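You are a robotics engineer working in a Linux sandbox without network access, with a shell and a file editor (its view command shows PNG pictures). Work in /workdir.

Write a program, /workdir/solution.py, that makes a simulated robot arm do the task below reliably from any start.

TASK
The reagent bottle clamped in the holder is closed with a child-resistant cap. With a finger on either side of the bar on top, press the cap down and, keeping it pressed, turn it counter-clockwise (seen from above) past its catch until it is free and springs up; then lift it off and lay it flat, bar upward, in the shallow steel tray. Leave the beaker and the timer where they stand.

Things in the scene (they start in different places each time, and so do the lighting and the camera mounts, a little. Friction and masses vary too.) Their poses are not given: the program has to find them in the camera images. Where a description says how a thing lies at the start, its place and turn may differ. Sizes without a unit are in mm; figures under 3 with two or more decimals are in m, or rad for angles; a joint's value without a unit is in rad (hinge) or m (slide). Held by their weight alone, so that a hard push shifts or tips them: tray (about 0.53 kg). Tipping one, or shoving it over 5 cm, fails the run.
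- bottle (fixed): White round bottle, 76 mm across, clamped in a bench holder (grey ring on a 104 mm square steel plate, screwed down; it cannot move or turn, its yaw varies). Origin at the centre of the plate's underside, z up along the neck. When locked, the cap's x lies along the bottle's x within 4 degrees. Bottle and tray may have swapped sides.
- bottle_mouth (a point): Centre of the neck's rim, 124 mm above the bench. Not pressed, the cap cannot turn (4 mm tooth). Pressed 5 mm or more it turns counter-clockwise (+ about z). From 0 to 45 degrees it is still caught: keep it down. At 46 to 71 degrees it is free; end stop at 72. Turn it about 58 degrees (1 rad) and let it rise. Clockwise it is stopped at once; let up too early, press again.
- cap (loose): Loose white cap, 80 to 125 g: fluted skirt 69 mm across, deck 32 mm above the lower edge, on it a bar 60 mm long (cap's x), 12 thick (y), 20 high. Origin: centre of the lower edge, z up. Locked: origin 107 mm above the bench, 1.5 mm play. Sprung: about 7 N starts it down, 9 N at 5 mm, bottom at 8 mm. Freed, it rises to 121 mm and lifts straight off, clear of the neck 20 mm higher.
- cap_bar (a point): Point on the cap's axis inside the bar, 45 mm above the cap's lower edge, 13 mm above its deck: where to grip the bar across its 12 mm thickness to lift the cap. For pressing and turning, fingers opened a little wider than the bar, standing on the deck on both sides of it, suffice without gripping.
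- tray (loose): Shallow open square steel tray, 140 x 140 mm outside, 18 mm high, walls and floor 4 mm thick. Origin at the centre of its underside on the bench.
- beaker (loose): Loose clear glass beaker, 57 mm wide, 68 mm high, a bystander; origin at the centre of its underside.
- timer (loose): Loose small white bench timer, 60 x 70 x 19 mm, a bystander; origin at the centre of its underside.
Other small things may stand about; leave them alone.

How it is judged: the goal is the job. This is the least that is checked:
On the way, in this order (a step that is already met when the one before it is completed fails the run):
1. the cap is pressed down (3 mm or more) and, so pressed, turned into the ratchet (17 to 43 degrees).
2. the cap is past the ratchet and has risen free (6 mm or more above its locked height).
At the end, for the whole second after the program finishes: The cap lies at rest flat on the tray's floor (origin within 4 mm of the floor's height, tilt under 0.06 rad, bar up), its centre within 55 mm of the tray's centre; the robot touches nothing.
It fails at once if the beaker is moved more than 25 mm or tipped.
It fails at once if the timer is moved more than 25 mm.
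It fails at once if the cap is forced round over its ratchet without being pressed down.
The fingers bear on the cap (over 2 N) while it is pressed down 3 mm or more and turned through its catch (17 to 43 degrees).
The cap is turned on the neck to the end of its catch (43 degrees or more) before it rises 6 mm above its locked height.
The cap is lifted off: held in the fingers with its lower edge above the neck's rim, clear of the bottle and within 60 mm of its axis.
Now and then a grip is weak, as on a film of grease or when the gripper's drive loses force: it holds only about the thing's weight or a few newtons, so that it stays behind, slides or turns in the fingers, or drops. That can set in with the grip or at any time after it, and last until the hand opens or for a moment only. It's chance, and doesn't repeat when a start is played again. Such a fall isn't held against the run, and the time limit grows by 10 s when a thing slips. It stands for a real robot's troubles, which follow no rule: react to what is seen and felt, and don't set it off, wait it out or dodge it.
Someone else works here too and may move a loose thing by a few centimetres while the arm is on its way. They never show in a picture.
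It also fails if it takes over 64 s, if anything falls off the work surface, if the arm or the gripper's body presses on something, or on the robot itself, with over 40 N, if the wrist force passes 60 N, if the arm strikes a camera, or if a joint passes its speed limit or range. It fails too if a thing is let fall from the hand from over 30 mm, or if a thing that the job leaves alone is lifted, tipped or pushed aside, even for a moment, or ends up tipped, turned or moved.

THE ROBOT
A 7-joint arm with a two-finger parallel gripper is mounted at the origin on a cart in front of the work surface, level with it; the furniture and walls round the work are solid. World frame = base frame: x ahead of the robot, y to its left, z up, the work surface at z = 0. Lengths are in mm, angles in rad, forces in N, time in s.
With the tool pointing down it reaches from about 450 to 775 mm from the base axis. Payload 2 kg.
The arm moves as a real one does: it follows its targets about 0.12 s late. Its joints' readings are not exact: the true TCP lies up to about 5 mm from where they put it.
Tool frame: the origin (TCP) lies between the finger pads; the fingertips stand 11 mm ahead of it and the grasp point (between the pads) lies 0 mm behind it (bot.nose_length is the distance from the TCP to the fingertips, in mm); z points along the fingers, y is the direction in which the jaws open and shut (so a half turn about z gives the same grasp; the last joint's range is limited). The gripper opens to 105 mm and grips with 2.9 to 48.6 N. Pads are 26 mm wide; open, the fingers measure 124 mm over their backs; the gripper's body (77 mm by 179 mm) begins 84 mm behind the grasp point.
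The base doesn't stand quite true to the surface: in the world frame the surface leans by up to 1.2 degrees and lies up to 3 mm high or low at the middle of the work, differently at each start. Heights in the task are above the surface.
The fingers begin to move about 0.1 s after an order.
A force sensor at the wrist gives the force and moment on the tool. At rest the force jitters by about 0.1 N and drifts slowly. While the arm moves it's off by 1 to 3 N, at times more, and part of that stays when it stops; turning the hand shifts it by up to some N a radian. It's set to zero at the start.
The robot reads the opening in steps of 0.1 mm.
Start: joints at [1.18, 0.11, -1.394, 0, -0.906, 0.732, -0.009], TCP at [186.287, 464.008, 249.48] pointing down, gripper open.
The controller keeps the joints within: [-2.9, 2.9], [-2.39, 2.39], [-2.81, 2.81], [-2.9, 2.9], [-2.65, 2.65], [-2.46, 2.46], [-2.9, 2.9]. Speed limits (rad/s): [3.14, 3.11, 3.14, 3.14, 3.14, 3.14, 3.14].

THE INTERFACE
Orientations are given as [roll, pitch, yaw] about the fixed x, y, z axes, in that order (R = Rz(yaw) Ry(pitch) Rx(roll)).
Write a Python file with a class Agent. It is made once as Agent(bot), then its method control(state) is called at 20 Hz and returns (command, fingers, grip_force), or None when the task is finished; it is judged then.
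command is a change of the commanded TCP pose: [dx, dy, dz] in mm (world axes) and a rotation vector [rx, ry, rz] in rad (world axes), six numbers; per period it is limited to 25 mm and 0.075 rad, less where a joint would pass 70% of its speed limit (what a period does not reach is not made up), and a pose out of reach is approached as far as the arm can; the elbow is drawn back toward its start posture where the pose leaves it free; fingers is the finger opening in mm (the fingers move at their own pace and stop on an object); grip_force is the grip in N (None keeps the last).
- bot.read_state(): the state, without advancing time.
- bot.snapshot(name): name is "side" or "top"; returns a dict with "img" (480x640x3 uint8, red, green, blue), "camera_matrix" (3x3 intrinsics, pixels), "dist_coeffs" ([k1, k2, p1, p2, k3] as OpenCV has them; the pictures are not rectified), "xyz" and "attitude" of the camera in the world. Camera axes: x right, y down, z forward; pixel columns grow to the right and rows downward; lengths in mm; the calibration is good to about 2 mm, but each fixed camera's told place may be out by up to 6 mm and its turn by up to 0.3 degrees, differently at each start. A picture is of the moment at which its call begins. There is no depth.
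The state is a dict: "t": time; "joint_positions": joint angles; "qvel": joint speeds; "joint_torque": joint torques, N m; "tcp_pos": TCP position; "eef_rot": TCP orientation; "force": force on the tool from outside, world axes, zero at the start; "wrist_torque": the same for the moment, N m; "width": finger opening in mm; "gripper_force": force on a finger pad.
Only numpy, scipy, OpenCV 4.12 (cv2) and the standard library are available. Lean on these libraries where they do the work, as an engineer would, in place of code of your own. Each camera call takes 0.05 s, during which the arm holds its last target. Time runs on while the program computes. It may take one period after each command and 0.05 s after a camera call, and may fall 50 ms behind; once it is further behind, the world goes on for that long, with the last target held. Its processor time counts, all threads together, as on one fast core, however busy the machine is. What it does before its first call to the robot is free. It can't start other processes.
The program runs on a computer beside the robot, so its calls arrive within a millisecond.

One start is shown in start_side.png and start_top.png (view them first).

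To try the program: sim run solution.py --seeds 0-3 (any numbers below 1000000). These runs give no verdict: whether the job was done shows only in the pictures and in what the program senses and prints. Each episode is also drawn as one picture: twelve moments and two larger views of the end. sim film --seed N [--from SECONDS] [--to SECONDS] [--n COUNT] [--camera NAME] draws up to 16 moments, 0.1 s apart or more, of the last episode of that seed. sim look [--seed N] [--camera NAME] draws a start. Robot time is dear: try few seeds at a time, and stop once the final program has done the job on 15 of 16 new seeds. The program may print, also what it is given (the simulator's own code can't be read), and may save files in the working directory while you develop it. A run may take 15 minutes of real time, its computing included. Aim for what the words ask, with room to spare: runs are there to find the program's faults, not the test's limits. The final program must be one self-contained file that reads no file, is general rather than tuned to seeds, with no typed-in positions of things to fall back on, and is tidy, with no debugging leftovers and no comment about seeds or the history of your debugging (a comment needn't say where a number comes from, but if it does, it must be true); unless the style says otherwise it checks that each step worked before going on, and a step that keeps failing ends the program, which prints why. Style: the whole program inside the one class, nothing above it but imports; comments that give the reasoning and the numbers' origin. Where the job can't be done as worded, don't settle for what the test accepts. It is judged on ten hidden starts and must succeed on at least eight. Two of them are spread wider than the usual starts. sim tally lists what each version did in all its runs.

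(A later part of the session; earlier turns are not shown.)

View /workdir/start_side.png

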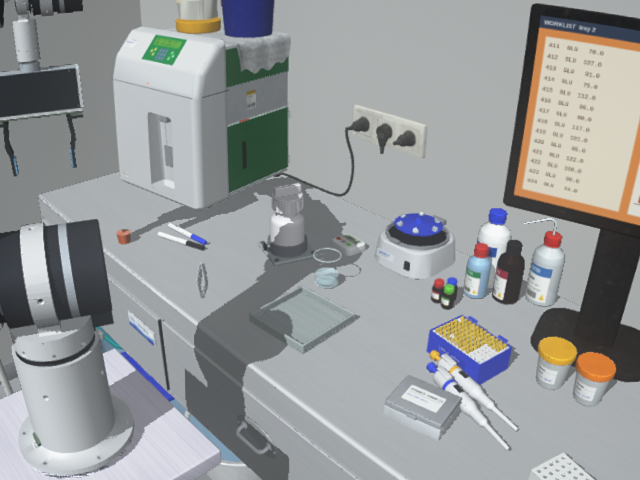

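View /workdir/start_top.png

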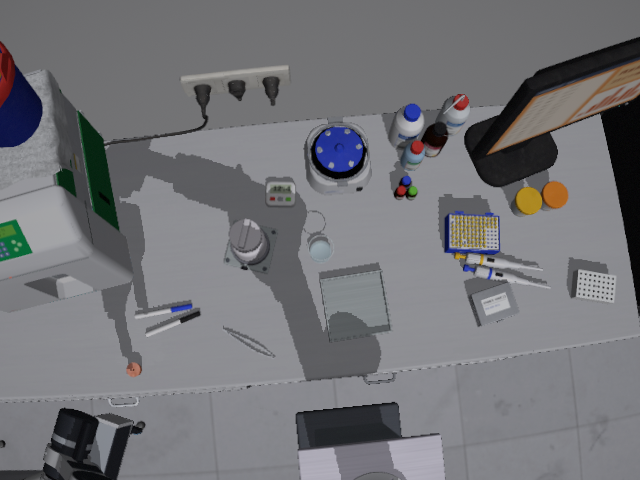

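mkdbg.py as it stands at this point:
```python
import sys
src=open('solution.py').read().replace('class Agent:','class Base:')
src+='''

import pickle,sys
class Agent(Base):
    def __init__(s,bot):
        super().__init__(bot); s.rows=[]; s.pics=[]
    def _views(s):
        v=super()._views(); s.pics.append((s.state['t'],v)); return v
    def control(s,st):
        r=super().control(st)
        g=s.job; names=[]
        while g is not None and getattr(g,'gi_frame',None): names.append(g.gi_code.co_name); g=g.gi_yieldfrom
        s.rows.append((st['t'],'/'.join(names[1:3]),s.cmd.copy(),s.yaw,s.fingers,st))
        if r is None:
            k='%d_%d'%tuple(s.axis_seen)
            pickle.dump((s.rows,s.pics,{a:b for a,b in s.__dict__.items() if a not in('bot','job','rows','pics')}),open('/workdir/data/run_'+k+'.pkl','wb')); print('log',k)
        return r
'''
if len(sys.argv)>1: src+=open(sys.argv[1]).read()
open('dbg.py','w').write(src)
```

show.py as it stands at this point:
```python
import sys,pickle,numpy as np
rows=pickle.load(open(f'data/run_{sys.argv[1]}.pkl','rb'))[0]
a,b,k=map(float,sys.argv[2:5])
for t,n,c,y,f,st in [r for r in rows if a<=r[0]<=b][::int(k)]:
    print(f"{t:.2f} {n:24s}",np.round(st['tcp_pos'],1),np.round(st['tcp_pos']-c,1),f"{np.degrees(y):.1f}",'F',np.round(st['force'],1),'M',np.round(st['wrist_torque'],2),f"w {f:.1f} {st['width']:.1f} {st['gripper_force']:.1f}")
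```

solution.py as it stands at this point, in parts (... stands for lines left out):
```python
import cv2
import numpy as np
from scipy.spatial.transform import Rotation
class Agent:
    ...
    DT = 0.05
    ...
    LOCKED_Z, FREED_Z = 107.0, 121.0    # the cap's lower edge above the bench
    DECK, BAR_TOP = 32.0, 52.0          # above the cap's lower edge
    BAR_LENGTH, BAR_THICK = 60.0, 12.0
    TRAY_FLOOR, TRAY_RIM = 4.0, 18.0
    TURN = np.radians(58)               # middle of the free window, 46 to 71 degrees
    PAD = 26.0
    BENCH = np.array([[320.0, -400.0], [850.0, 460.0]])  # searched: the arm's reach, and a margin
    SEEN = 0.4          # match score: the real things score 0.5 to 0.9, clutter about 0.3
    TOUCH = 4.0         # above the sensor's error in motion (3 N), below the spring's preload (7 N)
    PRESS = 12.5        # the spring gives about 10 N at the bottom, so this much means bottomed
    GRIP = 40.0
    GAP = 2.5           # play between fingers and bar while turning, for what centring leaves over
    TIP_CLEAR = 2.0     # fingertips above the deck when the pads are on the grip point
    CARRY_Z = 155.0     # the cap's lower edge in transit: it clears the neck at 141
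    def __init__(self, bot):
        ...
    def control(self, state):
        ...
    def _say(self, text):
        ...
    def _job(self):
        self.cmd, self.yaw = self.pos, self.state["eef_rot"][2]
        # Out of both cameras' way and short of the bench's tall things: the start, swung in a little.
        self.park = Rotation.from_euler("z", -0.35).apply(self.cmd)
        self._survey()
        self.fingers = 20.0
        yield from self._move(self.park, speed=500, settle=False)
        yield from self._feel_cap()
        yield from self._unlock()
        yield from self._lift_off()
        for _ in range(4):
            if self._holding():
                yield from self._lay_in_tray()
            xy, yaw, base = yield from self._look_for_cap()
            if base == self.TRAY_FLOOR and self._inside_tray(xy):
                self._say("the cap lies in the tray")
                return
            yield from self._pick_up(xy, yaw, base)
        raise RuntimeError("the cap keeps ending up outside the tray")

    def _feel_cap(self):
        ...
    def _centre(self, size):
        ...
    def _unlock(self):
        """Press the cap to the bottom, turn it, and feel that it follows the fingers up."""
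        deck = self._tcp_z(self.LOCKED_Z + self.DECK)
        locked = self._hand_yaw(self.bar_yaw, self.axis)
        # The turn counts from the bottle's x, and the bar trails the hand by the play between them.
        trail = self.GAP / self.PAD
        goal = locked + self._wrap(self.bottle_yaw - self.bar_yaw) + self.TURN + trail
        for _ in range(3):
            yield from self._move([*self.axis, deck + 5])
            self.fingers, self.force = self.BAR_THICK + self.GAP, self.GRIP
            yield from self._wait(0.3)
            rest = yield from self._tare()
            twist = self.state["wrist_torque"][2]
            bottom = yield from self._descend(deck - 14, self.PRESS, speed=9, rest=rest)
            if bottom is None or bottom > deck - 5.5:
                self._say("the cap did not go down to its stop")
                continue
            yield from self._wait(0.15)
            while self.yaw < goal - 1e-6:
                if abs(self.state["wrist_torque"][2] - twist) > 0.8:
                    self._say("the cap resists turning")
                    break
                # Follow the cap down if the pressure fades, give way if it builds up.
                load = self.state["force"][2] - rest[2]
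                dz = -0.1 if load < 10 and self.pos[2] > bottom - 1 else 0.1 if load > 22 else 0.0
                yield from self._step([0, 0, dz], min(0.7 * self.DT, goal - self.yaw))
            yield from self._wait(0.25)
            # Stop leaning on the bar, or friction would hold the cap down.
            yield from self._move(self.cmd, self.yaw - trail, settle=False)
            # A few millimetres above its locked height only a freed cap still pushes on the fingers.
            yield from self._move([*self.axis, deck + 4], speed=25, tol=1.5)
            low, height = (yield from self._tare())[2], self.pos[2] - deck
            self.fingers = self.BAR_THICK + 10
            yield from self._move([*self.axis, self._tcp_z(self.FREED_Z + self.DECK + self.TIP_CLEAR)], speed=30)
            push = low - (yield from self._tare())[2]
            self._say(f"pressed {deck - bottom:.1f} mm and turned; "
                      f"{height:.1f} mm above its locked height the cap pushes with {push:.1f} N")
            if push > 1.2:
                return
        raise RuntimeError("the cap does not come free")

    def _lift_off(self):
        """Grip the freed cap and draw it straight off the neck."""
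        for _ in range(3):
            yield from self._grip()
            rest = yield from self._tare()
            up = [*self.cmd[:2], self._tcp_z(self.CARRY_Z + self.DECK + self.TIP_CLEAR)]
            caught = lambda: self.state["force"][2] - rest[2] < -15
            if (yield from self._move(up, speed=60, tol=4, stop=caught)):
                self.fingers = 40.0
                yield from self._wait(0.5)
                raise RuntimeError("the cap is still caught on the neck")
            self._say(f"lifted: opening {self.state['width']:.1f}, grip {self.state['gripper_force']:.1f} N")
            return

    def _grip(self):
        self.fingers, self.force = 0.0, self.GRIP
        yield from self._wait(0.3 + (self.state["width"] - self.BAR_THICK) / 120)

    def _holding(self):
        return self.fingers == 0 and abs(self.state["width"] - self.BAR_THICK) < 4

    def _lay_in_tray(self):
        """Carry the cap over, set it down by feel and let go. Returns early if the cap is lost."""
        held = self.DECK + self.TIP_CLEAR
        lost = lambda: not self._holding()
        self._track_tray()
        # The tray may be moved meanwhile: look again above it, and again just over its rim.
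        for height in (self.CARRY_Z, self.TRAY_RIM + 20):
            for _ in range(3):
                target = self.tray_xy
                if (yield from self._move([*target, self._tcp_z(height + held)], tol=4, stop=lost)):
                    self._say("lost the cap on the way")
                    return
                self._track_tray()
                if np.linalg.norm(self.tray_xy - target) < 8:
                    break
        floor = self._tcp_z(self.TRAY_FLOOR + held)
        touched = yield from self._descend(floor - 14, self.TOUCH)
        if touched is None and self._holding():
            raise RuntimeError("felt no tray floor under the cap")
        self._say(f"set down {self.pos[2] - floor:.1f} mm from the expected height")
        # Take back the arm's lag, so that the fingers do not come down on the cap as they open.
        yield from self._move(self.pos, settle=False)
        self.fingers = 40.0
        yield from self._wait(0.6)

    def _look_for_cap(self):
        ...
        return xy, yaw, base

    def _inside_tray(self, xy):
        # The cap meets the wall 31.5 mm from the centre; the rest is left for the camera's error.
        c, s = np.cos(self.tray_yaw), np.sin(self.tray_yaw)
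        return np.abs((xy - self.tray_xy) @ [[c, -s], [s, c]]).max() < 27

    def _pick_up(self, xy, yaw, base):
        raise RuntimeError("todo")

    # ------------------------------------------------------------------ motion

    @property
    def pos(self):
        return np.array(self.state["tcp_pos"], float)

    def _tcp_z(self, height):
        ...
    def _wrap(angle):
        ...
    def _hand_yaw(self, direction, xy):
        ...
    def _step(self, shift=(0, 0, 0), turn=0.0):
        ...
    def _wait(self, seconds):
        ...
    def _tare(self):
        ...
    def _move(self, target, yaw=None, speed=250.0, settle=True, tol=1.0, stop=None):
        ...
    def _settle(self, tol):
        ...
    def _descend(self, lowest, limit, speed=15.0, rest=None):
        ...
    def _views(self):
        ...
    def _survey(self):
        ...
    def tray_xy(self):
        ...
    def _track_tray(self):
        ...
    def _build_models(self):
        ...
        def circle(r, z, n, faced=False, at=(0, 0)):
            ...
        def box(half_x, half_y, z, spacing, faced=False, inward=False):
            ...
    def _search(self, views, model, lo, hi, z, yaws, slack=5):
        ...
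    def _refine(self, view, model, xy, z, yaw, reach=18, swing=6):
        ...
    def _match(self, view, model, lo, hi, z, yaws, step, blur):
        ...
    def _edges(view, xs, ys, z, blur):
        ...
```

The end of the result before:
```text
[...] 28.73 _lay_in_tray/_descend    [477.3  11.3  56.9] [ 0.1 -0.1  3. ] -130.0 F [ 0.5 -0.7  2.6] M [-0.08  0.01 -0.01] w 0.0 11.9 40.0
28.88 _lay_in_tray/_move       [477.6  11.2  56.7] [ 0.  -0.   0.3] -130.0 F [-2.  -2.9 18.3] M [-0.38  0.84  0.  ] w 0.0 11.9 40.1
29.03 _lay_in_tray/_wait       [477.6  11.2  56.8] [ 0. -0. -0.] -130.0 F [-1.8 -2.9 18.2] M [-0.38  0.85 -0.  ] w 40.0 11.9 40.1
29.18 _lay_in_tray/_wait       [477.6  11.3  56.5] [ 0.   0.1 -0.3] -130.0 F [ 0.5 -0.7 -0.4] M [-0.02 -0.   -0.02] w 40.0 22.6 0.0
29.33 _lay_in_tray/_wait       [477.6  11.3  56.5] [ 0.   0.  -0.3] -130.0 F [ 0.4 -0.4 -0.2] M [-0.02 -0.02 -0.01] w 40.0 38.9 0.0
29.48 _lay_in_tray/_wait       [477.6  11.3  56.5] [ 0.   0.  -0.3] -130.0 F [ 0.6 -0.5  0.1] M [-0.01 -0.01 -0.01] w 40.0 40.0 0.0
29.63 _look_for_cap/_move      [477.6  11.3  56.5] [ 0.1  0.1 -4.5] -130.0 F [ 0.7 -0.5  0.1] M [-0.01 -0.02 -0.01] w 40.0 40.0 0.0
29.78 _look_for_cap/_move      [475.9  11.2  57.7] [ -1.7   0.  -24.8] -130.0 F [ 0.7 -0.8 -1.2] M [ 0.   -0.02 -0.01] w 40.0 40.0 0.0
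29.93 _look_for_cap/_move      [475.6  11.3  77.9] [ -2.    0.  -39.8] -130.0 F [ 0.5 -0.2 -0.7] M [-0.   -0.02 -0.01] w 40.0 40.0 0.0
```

```bash
cd /workdir; python3 - <<'E'
s=open('solution.py').read()
def rep(a,b):
    global s
    assert s.count(a)==1,a
    s=s.replace(a,b)
def between(a,b,new):
    global s
    i=s.index(a);j=s.index(b,i); s=s[:i]+new+s[j:]
between("            # A few millimetres above its locked","            self._say(f\"pressed",'''            # A few millimetres above its locked height only a freed cap still pushes on the fingers.
            # Under load the arm trails its command by 5 mm, so go by the measured height.
            grip_z = self._tcp_z(self.FREED_Z + self.DECK + self.TIP_CLEAR)
            yield from self._move([*self.axis, grip_z], speed=30, stop=lambda: self.pos[2] > deck + 2.5)
            low, height = self.state["force"][2], self.pos[2] - deck
            yield from self._move([*self.axis, grip_z], speed=30)
            push = low - (yield from self._tare())[2]
''')
rep("if push > 1.2:","if push > 1.5:")
between("    def _lift_off","    def _holding",'''    def _lift(self):
        """Grip the bar and draw the cap straight up, clear of the neck."""
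        for _ in range(3):
            self.fingers, self.force = 0.0, self.GRIP
            yield from self._wait(0.25 + (self.state["width"] - self.BAR_THICK) / 120)
            rest = yield from self._tare()
            if self.state["gripper_force"] > self.GRIP / 2:
                break
            self._say(f"the grip has only {self.state['gripper_force']:.0f} N: gripping again")
            self.fingers = 30.0
            yield from self._wait(0.5)
        else:
            raise RuntimeError("the gripper does not build up its force")

        def caught():
            return self.state["force"][2] - rest[2] < -15

        up = [*self.cmd[:2], self._tcp_z(self.CARRY_Z + self.DECK + self.TIP_CLEAR)]
        if (yield from self._move(up, speed=80, tol=4, stop=caught)):
            self.fingers = 40.0
            yield from self._wait(0.5)
            raise RuntimeError("the cap is caught on something")
        self._say("cap lifted" if self._holding() else "the cap slipped out while being lifted")

''')
rep("        yield from self._lift_off()\n        for _ in range(4):\n","        for _ in range(4):\n            yield from self._lift()\n")
rep("self._pick_up(xy, yaw, base)\n","self._straddle(xy, yaw, base)\n")
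between("    def _pick_up","    # ------------------------------------------------------------------ motion",'''    def _straddle(self, xy, yaw, base):
        """Put the open fingers on either side of the bar of a cap that has slipped."""
        on_neck = base == self.FREED_Z
        xy = self.axis if on_neck else xy
        grip_z = self._tcp_z(base + self.DECK + self.TIP_CLEAR)
        self.fingers = 50.0
        yield from self._move([*xy, self.park[2]], self._hand_yaw(yaw, xy), speed=500, settle=False)
        yield from self._move([*xy, grip_z + 32], tol=3)
        # On the neck the height is known and the spring too soft to feel; elsewhere feel for the deck.
        touched = yield from self._descend(grip_z - (0 if on_neck else 12), self.TOUCH, speed=20)
        if touched is not None:
            yield from self._move([*xy, touched + self.TIP_CLEAR], tol=2)

''')
rep("touched = yield from self._descend(floor - 14, self.TOUCH)","touched = yield from self._descend(floor - 14, self.TOUCH, speed=13)")
rep("self.TRAY_RIM + 20)","self.TRAY_RIM + 14)")
open('solution.py','w').write(s)
E
python3 mkdbg.py; sim run dbg.py --seeds 12; sim run dbg.py --seeds 5;  sim run dbg.py --seeds 0-3
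```

```text
seed 12: ran (36.28 s, 0.68 s of it while the program computed)
  peaks (forces smoothed over 0.04 s; joint_speed as a share of its limit): {'wrist_N': 14.71, 'joint_speed': 0.43}
  printed:
      0.0 s  bottle at [585. 363.], yaw 16, bar 15 deg; tray at [440.  25.]
     13.5 s  cap felt at [586.8 359.8], [-1.2 -3.2] from where it was seen; bench at 2.1
     17.1 s  the cap did not go down to its stop
     24.5 s  pressed 8.9 mm and turned; 2.7 mm above its locked height the cap pushes with 4.7 N
     25.6 s  cap lifted
     25.6 s  tray [(array([440.,  25.]), 0.83), (array([440.,  25.]), 0.87)]
     28.0 s  tray [(array([388.,  18.]), 0.49), (array([440.,  25.]), 0.82)]
     29.0 s  tray [(array([369.,  86.]), 0.57), (array([440.,  25.]), 0.64)]
     31.5 s  set down 0.8 mm from the expected height
     34.7 s  tray [(array([440.,  25.]), 0.84), (array([440.,  25.]), 0.8)]
     34.7 s  cap? 4.0 0.54 [(array([435.8758544,  28.867025 ]), np.float64(1.2740903539558606), np.float32(0.5439844)), (array([430.8758544,  26.867025 ]), np.float64(1.2915436464758039), np.float32(0.65010786))]
     34.7 s  cap? 121.0 0.28 [(array([564., 349.]), np.float64(1.186823891356144), np.float32(0.36916232)), (array([581., 347.]), np.float64(0.9075712110370513), np.float32(0.3609478))]
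     34.7 s  cap seen at [435.  26.], [-4.  4.] from the tray's centre
     34.7 s  the cap lies in the tray
    log 588_363
seed 12 drawn, picture: /workdir/pics/film_27_12.png
1 run
seed 5: ran (33.45 s, 1.15 s of it while the program computed)
  peaks (forces smoothed over 0.04 s; joint_speed as a share of its limit): {'wrist_N': 17.42, 'joint_speed': 0.43}
  printed:
      0.0 s  bottle at [ 413. -142.], yaw -12, bar -13 deg; tray at [513. 164.]
     15.7 s  cap felt at [ 414.5 -146.5], [ 0.5 -5.5] from where it was seen; bench at -2.7
     22.4 s  pressed 8.6 mm and turned; 3.5 mm above its locked height the cap pushes with 4.5 N
     23.5 s  cap lifted
     23.5 s  tray [(array([513., 164.]), 0.72), (array([513., 164.]), 0.83)]
     25.7 s  tray [(array([481., 235.]), 0.55), (array([513., 163.]), 0.8)]
     26.6 s  tray [(array([485., 238.]), 0.46), (array([512., 163.]), 0.64)]
     28.7 s  set down 6.2 mm from the expected height
     31.7 s  tray [(array([513., 164.]), 0.72), (array([513., 164.]), 0.75)]
     31.7 s  cap? 4.0 0.53 [(array([511.80462583, 159.37092751]), np.float64(0.8028514559173916), np.float32(0.5993002)), (array([512.80462583, 162.37092751]), np.float64(0.8203047484373349), np.float32(0.6670103))]
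     31.7 s  cap? 121.0 0.28 [(array([ 408., -130.]), np.float64(-0.2617993877991494), np.float32(0.45511276)), (array([ 409., -130.]), np.float64(-0.41887902047863906), np.float32(0.11903977))]
     31.7 s  cap seen at [512. 154.], [-1. -5.] from the tray's centre
     31.7 s  the cap lies in the tray
    log 414_-141
seed 5 drawn, picture: /workdir/pics/film_28_5.png
1 run
seed 0: ran (42.32 s, 0.77 s of it while the program computed)
  peaks (forces smoothed over 0.04 s; joint_speed as a share of its limit): {'wrist_N': 16.67, 'joint_speed': 0.43}
  printed:
      0.0 s  bottle at [592. 233.], yaw -29, bar -27 deg; tray at [569. -93.]
     12.5 s  cap felt at [588.9 230.7], [-5.1 -1.3] from where it was seen; bench at 7.7
     20.0 s  pressed 8.9 mm and turned; 3.1 mm above its locked height the cap pushes with 4.6 N
     21.1 s  cap lifted
     21.1 s  tray [(array([569., -93.]), 0.79), (array([569., -93.]), 0.83)]
     23.2 s  tray [(array([570., -93.]), 0.47), (array([569., -92.]), 0.61)]
     24.2 s  tray [(array([ 579., -131.]), 0.52), (array([570., -92.]), 0.41)]
     24.9 s  tray [(array([ 596., -179.]), 0.52), (array([569., -91.]), 0.45)]
     25.6 s  tray [(array([568., -94.]), 0.65), (array([568., -92.]), 0.55)]
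     27.4 s  set down 9.8 mm from the expected height
     31.2 s  tray [(array([568., -93.]), 0.72), (array([569., -93.]), 0.68)]
     31.2 s  cap? 4.0 0.45 [(array([ 411.1724225 , -308.28073149]), np.float64(-1.5009831567151233), np.float32(0.45300588)), (array([ 400.1724225 , -316.28073149]), np.float64(-1.361356816555577), np.float32(0.44258747))]
     31.2 s  cap? 121.0 0.26 [(array([579., 224.]), np.float64(-0.48869219055841223), np.float32(0.479247)), (array([586., 241.]), np.float64(-0.48869219055841223), np.float32(0.059784696))]
     31.2 s  cap seen at [ 406. -310.], [-157. -215.] from the tray's centre
     38.4 s  the grip has only 0 N: gripping again
     39.5 s  the grip has only 0 N: gripping again
     40.5 s  the grip has only 0 N: gripping again
    Stopped at 41.0 s: the gripper does not build up its force
    log 594_232
seed 1: ran (32.54 s, 0.64 s of it while the program computed)
  peaks (forces smoothed over 0.04 s; joint_speed as a share of its limit): {'wrist_N': 17.5, 'joint_speed': 0.43}
  printed:
      0.0 s  bottle at [620. -40.], yaw 26, bar 24 deg; tray at [531. 183.]
     14.2 s  cap felt at [625.2 -44.2], [ 7.2 -8.2] from where it was seen; bench at 3.6
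     21.7 s  pressed 8.9 mm and turned; 3.0 mm above its locked height the cap pushes with 4.7 N
     22.8 s  cap lifted
     22.8 s  tray [(array([531., 183.]), 0.76), (array([531., 184.]), 0.67)]
     24.5 s  tray [(array([509., 263.]), 0.4), (array([532., 184.]), 0.59)]
     25.5 s  tray [(array([495., 238.]), 0.44), (array([532., 184.]), 0.51)]
     27.9 s  set down 1.8 mm from the expected height
     30.9 s  tray [(array([531., 183.]), 0.82), (array([530., 184.]), 0.67)]
     30.9 s  cap? 4.0 0.63 [(array([535.57033856, 183.13180706]), np.float64(-1.658062789394613), np.float32(0.71185523)), (array([538.57033856, 169.13180706]), np.float64(-1.658062789394613), np.float32(0.68779635))]
     30.9 s  cap? 121.0 0.23 [(array([605., -27.]), np.float64(0.9599310885968813), np.float32(0.4983787)), (array([615., -48.]), np.float64(0.8203047484373349), np.float32(0.08588765))]
     30.9 s  cap seen at [543. 175.], [5. 0.] from the tray's centre
     30.9 s  the cap lies in the tray
    log 618_-36
seed 2: ran (31.64 s, 0.74 s of it while the program computed)
  peaks (forces smoothed over 0.04 s; joint_speed as a share of its limit): {'wrist_N': 17.58, 'joint_speed': 0.43}; upsets: ['tray was moved 19 mm at 22.0 s']
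  printed:
      0.0 s  bottle at [559. 110.], yaw -24, bar -23 deg; tray at [503. -62.]
     12.9 s  cap felt at [552.9 102.9], [-5.1 -4.1] from where it was seen; bench at 2.3
     19.9 s  pressed 8.9 mm and turned; 3.7 mm above its locked height the cap pushes with 3.7 N
     21.0 s  cap lifted
     21.0 s  tray [(array([505., -59.]), 0.68), (array([503., -60.]), 0.6)]
     22.3 s  tray [(array([494., -89.]), 0.37), (array([519., -70.]), 0.79)]
     22.8 s  tray [(array([516., -70.]), 0.46), (array([519., -70.]), 0.79)]
     23.8 s  tray [(array([520., -88.]), 0.53), (array([520., -71.]), 0.63)]
     26.6 s  set down -2.3 mm from the expected height
     30.0 s  tray [(array([520., -71.]), 0.81), (array([519., -71.]), 0.74)]
     30.0 s  cap? 4.0 0.64 [(array([518.18123667, -72.13735521]), np.float64(0.6108652381980153), np.float32(0.72612196)), (array([516.18123667, -67.13735521]), np.float64(0.6108652381980153), np.float32(0.6414207))]
     30.0 s  cap? 121.0 0.25 [(array([539.,  97.]), np.float64(-0.2617993877991494), np.float32(0.43581194)), (array([534.,  85.]), np.float64(-0.4886921905584123), np.float32(0.057588957))]
     30.0 s  cap seen at [513. -76.], [-2. -1.] from the tray's centre
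     30.0 s  the cap lies in the tray
    log 558_107
seed 3: stopped at 64.00 s: out of time (64.0 s, 1.02 s of it while the program computed)
  peaks (forces smoothed over 0.04 s; joint_speed as a share of its limit): {'wrist_N': 18.72, 'joint_speed': 0.43}; upsets: ['tray was moved 25 mm at 2.5 s']
  printed:
      0.0 s  bottle at [580. -82.], yaw 5, bar 4 deg; tray at [454.  88.]
     15.0 s  cap felt at [581.3 -78.3], [-0.7  2.7] from where it was seen; bench at -0.6
     21.8 s  pressed 9.2 mm and turned; 2.7 mm above its locked height the cap pushes with 4.1 N
     22.9 s  cap lifted
     22.9 s  tray [(array([449., 111.]), 0.51), (array([442., 109.]), 0.85)]
     24.6 s  tray [(array([378., 154.]), 0.5), (array([443., 108.]), 0.49)]
     25.4 s  tray [(array([288., 229.]), 0.38), (array([443., 111.]), 0.62)]
     26.2 s  tray [(array([376., 160.]), 0.51), (array([443., 108.]), 0.5)]
     27.3 s  tray [(array([299., 214.]), 0.38), (array([442., 108.]), 0.59)]
     28.2 s  tray [(array([394., 147.]), 0.48), (array([444., 110.]), 0.33)]
     29.0 s  tray [(array([327., 198.]), 0.41), (array([442., 108.]), 0.56)]
     30.7 s  set down 11.2 mm from the expected height
     33.6 s  tray [(array([441., 110.]), 0.51), (array([442., 109.]), 0.66)]
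     33.6 s  cap? 4.0 0.49 [(array([411.5714489 , 137.99880426]), np.float64(1.064650843716541), np.float32(0.6479035)), (array([416.5714489 , 141.99880426]), np.float64(1.0297442586766543), np.float32(0.4439701))]
     33.6 s  cap? 121.0 0.34 [(array([562., -64.]), np.float64(0.5759586531581287), np.float32(0.46943107)), (array([569., -81.]), np.float64(0.7155849933176751), np.float32(0.32027352))]
     33.6 s  cap seen at [411. 141.], [-30.  29.] from the tray's centre
     42.6 s  cap lifted
     42.6 s  tray [(array([382.,  16.]), 0.42), (array([444., 110.]), 0.5)]
     43.2 s  tray [(array([374., 160.]), 0.52), (array([443., 109.]), 0.49)]
     44.0 s  tray [(array([283., 237.]), 0.39), (array([443., 108.]), 0.65)]
     44.9 s  tray [(array([375., 157.]), 0.51), (array([443., 108.]), 0.49)]
     46.0 s  tray [(array([293., 220.]), 0.35), (array([442., 108.]), 0.58)]
     46.8 s  tray [(array([394., 147.]), 0.46), (array([443., 111.]), 0.35)]
     47.6 s  tray [(array([326., 198.]), 0.42), (array([442., 108.]), 0.55)]
     49.1 s  set down 14.3 mm from the expected height
     51.9 s  tray [(array([441., 110.]), 0.5), (array([442., 109.]), 0.65)]
     51.9 s  cap? 4.0 0.46 [(array([409.7391938 , 145.12188195]), np.float64(1.0297442586766543), np.float32(0.65963763)), (array([414.7391938 , 148.12188195]), np.float64(0.9424777960769378), np.float32(0.4369587))]
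     51.9 s  cap? 121.0 0.34 [(array([562., -64.]), np.float64(0.5759586531581287), np.float32(0.47045705)), (array([569., -81.]), np.float64(0.7155849933176751), np.float32(0.32158977))]
     51.9 s  cap seen at [409. 148.], [-32.  36.] from the tray's centre
     61.1 s  cap lifted
     61.1 s  tray [(array([381.,  29.]), 0.4), (array([440., 111.]), 0.52)]
     61.7 s  tray [(array([371., 159.]), 0.51), (array([440., 110.]), 0.49)]
     62.6 s  tray [(array([278., 236.]), 0.38), (array([439., 110.]), 0.6)]
     63.5 s  tray [(array([367., 160.]), 0.52), (array([439., 111.]), 0.48)]
seed 0 drawn, picture: /workdir/pics/film_32_0.png
seed 1 drawn, picture: /workdir/pics/film_32_1.png
seed 2 drawn, picture: /workdir/pics/film_32_2.png
seed 3 drawn, picture: /workdir/pics/film_32_3.png
4 run
```

View /workdir/pics/film_32_0.png

```bash
cd /workdir; python3 show.py 588_363 13.4 20 3; cat > pv.py <<'E'
import sys,pickle,cv2,numpy as np
rows=[]
for k in sys.argv[1:]:
    k,ii=k.split(':');p=pickle.load(open(f'data/run_{k}.pkl','rb'))[1]
    for i in ii.split(','):
        rows.append(np.vstack([v['img'][120:420,130:530,::-1] for v in p[int(i)][1]]))
cv2.imwrite('pv.png',cv2.resize(np.hstack(rows),None,fx=1.25,fy=1.25))
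E
python3 pv.py 594_232:1,2,3,-1
```

View /workdir/pv.png

View /workdir/pics/film_32_3.png

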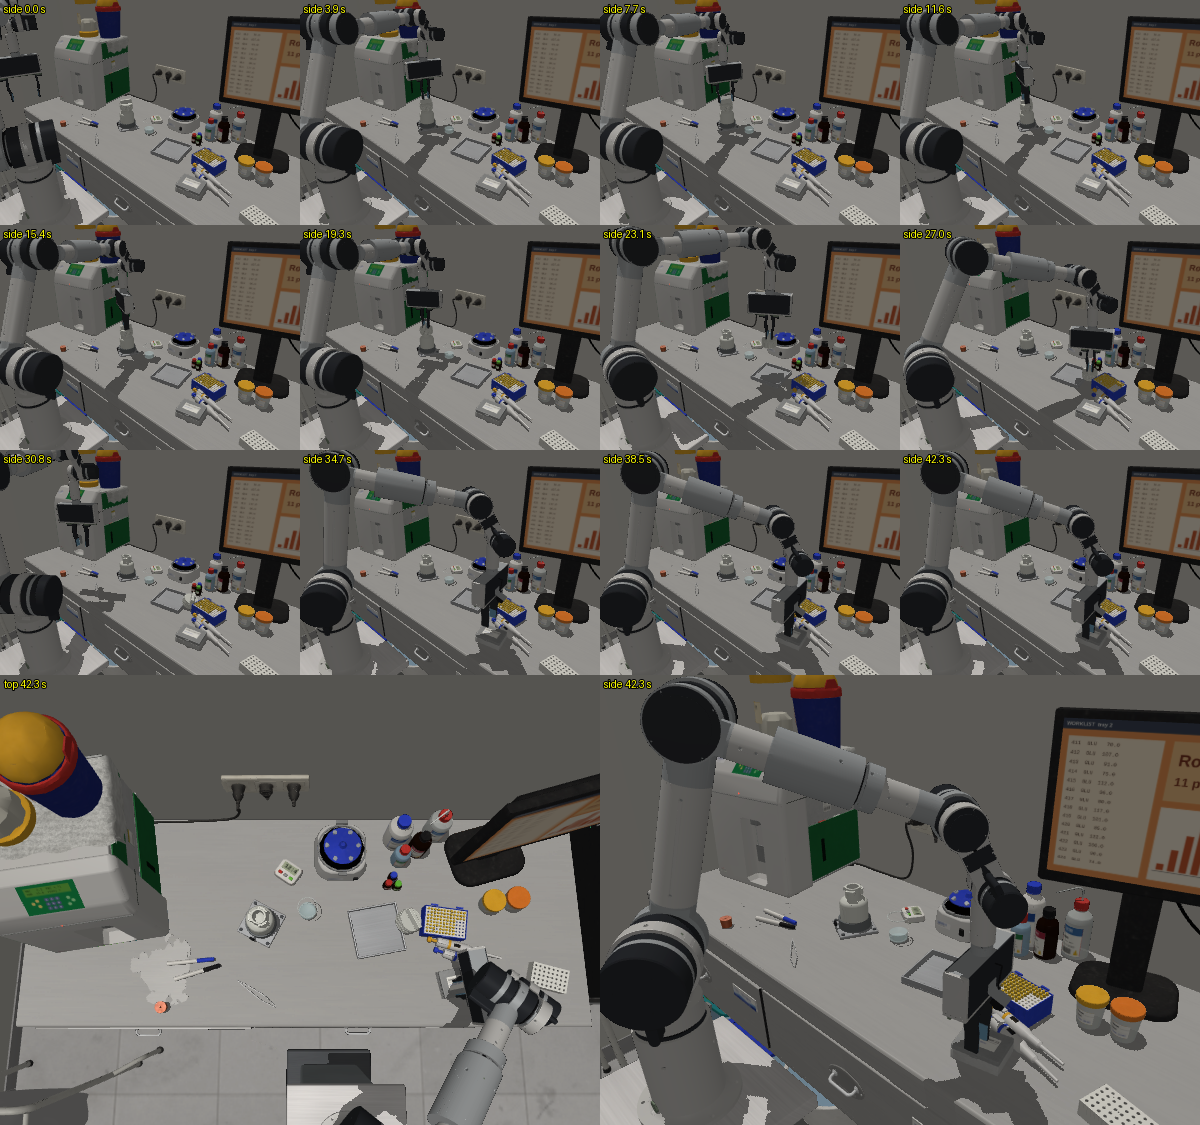

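```text
13.42 _feel_cap/_centre        [585.9 363.5 159.3] [0.3 0.3 0.2] -165.5 F [-0.  1. -0.] M [-0.03  0.   -0.  ] w 17.0 22.2 0.0
13.57 _unlock/_move            [586.  363.1 159.3] [-0.1  1.6  1.1] -165.5 F [ 0.6 -3.7  0.4] M [-0.96 -0.09 -0.04] w 35.4 17.9 2.0
13.72 _unlock/_move            [586.7 363.3 159. ] [-0.2  3.5  1.8] -165.5 F [-0.4  1.   0.4] M [ 0.01  0.01 -0.01] w 35.4 27.1 0.0
13.87 _unlock/_move            [585.8 362.7 157. ] [-1.   3.  -0.1] -165.5 F [-0.2  1.1  0.3] M [-0.02  0.03 -0.  ] w 35.4 35.0 0.0
14.02 _unlock/_move            [586.5 361.5 156.8] [-0.3  1.7 -0.3] -165.5 F [0.2 0.8 0.2] M [-0.04  0.01 -0.  ] w 35.4 35.4 0.0
14.17 _unlock/_wait            [586.9 360.1 156.7] [ 0.1  0.4 -0.4] -165.5 F [0.  0.9 0.1] M [-0.04  0.01 -0.01] w 14.5 35.4 0.0
14.32 _unlock/_wait            [587.1 359.6 156.7] [ 0.3 -0.2 -0.5] -165.5 F [-0.2  0.8  0.3] M [-0.04 -0.   -0.01] w 14.5 24.6 0.0
14.47 _unlock/_tare            [587.1 359.4 156.6] [ 0.3 -0.4 -0.5] -165.5 F [0.  1.  0.3] M [-0.04 -0.   -0.  ] w 14.5 15.0 0.0
14.62 _unlock/_descend         [586.9 359.6 156.6] [ 0.1 -0.1  0.4] -165.5 F [0.  1.  0.3] M [-0.03  0.01 -0.  ] w 14.5 14.5 0.0
14.77 _unlock/_descend         [586.9 359.9 156.1] [0.1 0.1 1.2] -165.5 F [-0.   0.8  0.1] M [-0.02  0.01  0.01] w 14.5 14.5 0.0
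14.92 _unlock/_descend         [586.7 359.7 155. ] [-0.2 -0.   1.5] -165.5 F [-0.1  0.7  0.2] M [-0.04 -0.   -0.  ] w 14.5 14.5 0.0
15.07 _unlock/_descend         [586.5 359.7 154.1] [-0.3 -0.1  1.9] -165.5 F [0.1 0.7 0.1] M [-0.03  0.01  0.  ] w 14.5 14.5 0.0
15.22 _unlock/_descend         [586.4 359.6 153.2] [-0.4 -0.2  2.3] -165.5 F [0.  0.8 0.1] M [-0.02  0.01 -0.01] w 14.5 14.5 0.0
15.37 _unlock/_descend         [586.4 359.5 152.4] [-0.5 -0.3  2.9] -165.5 F [-0.3  0.3  3.9] M [-0.15  0.03 -0.02] w 14.5 14.5 1.9
15.52 _unlock/_descend         [586.4 359.5 152. ] [-0.4 -0.3  3.8] -165.5 F [-1.1 -0.9  6.4] M [-0.46  0.17 -0.03] w 14.5 14.5 3.2
15.67 _unlock/_descend         [586.4 359.5 151.1] [-0.4 -0.2  4.3] -165.5 F [-1.2 -1.   6.8] M [-0.51  0.15 -0.04] w 14.5 14.5 3.3
15.82 _unlock/_descend         [586.5 359.5 150.2] [-0.4 -0.3  4.8] -165.5 F [-1.2 -1.2  6.9] M [-0.55  0.16 -0.04] w 14.5 14.5 3.4
15.97 _unlock/_descend         [586.5 359.5 149.3] [-0.4 -0.2  5.2] -165.5 F [-1.3 -1.4  7.2] M [-0.6   0.17 -0.04] w 14.5 14.5 3.5
16.12 _unlock/_descend         [586.5 359.5 148.5] [-0.4 -0.2  5.8] -165.5 F [-1.3 -1.7  7.4] M [-0.66  0.18 -0.04] w 14.5 14.5 3.6
16.27 _unlock/_descend         [586.6 359.6 147.7] [-0.2 -0.2  6.3] -165.5 F [-1.6 -1.2  7.9] M [-0.55  0.25 -0.04] w 14.5 14.5 3.8
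16.42 _unlock/_descend         [586.7 359.7 146.9] [-0.1 -0.1  6.9] -165.5 F [-1.6 -0.8  7.9] M [-0.47  0.27 -0.01] w 14.5 14.5 4.0
16.57 _unlock/_descend         [587.  359.9 146.1] [0.1 0.1 7.4] -165.5 F [-1.8 -0.2  8.5] M [-0.39  0.3  -0.  ] w 14.5 14.5 4.1
16.72 _unlock/_descend         [587.  359.9 145.3] [0.1 0.1 7.2] -165.5 F [-1.7 -0.7  8.9] M [-0.45  0.32  0.  ] w 14.5 14.5 4.3
16.87 _unlock/_descend         [587.  359.9 144.9] [0.1 0.1 6.8] -165.5 F [-1.7 -0.8  9.1] M [-0.49  0.32 -0.  ] w 14.5 14.5 4.4
17.02 _unlock/_descend         [587.  359.9 144.9] [0.2 0.1 6.8] -165.5 F [-1.9 -0.6  9. ] M [-0.49  0.35  0.  ] w 14.5 14.5 4.4
17.17 _unlock/_move            [587.  359.9 144.9] [ 0.2  0.1 -2.7] -165.5 F [-2.  -0.7  9.1] M [-0.5   0.35 -0.  ] w 14.5 14.5 4.4
17.32 _unlock/_move            [587.  359.9 146.9] [  0.2   0.1 -10.3] -165.5 F [-1.4  0.4  7.3] M [-0.25  0.2  -0.01] w 14.5 14.5 3.8
17.47 _unlock/_move            [587.4 360.2 153.4] [ 0.6  0.5 -3.7] -165.5 F [0.1 1.  0.4] M [-0.01 -0.03 -0.  ] w 14.5 14.5 0.0
17.62 _unlock/_move            [586.7 359.8 155.1] [-0.1  0.1 -2. ] -165.5 F [-0.1  0.7 -0.1] M [-0.03  0.01  0.01] w 14.5 14.5 0.0
17.77 _unlock/_wait            [586.9 360.  156.5] [ 0.1  0.2 -0.7] -165.5 F [-0.1  0.7  0.1] M [-0.03  0.01 -0.01] w 14.5 14.5 0.0
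17.92 _unlock/_wait            [587.  360.  157.1] [ 0.1  0.3 -0.1] -165.5 F [-0.   0.8  0.1] M [-0.02  0.   -0.01] w 14.5 14.5 0.0
18.07 _unlock/_tare            [587.  360.  157.3] [0.1 0.2 0.1] -165.5 F [-0.1  0.7 -0. ] M [-0.04 -0.   -0.01] w 14.5 14.5 0.0
18.22 _unlock/_descend         [586.9 360.  157.4] [0.1 0.2 0.7] -165.5 F [-0.1  0.7  0.2] M [-0.03  0.   -0.01] w 14.5 14.5 0.0
18.37 _unlock/_descend         [586.9 360.  157.4] [0.1 0.2 2. ] -165.5 F [-0.2  0.8 -0.1] M [-0.03 -0.   -0.01] w 14.5 14.5 0.0
18.52 _unlock/_descend         [586.9 360.  157.4] [0.1 0.2 3.4] -165.5 F [ 0.   0.8 -0. ] M [-0.03 -0.    0.  ] w 14.5 14.5 0.0
18.67 _unlock/_descend         [587.2 360.1 157.4] [0.3 0.4 4.7] -165.5 F [-0.1  0.7 -0.1] M [-0.02  0.01  0.  ] w 14.5 14.5 0.0
18.82 _unlock/_descend         [587.2 360.2 156. ] [0.4 0.4 4.7] -165.5 F [0.  1.  0.4] M [-0.04  0.01  0.  ] w 14.5 14.5 0.0
18.97 _unlock/_descend         [586.5 359.7 153.9] [-0.4 -0.1  3.9] -165.5 F [0.1 0.9 0.3] M [-0.04  0.02 -0.01] w 14.5 14.5 0.0
19.12 _unlock/_descend         [586.8 359.9 152.8] [-0.   0.2  4.2] -165.5 F [-0.   0.8  0.3] M [-0.04  0.   -0.  ] w 14.5 14.5 0.0
19.27 _unlock/_descend         [586.9 359.9 152.3] [0.1 0.2 5. ] -165.5 F [-1.2 -0.5  6.5] M [-0.39  0.21 -0.03] w 14.5 14.5 3.2
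19.42 _unlock/_descend         [586.9 360.  151.5] [0.1 0.2 5.6] -165.5 F [-1.  -0.8  7. ] M [-0.5   0.2  -0.03] w 14.5 14.5 3.4
19.57 _unlock/_descend         [587.  360.  150.3] [0.2 0.2 5.7] -165.5 F [-1.5 -1.3  7.5] M [-0.59  0.24 -0.04] w 14.5 14.5 3.6
19.72 _unlock/_descend         [587.  360.  148.7] [0.1 0.2 5.6] -165.5 F [-1.2 -1.5  7.8] M [-0.64  0.2  -0.04] w 14.5 14.5 3.7
19.87 _unlock/_descend         [587.  359.9 147.6] [0.2 0.2 5.7] -165.5 F [-1.2 -1.7  8.1] M [-0.71  0.19 -0.04] w 14.5 14.5 4.0
```

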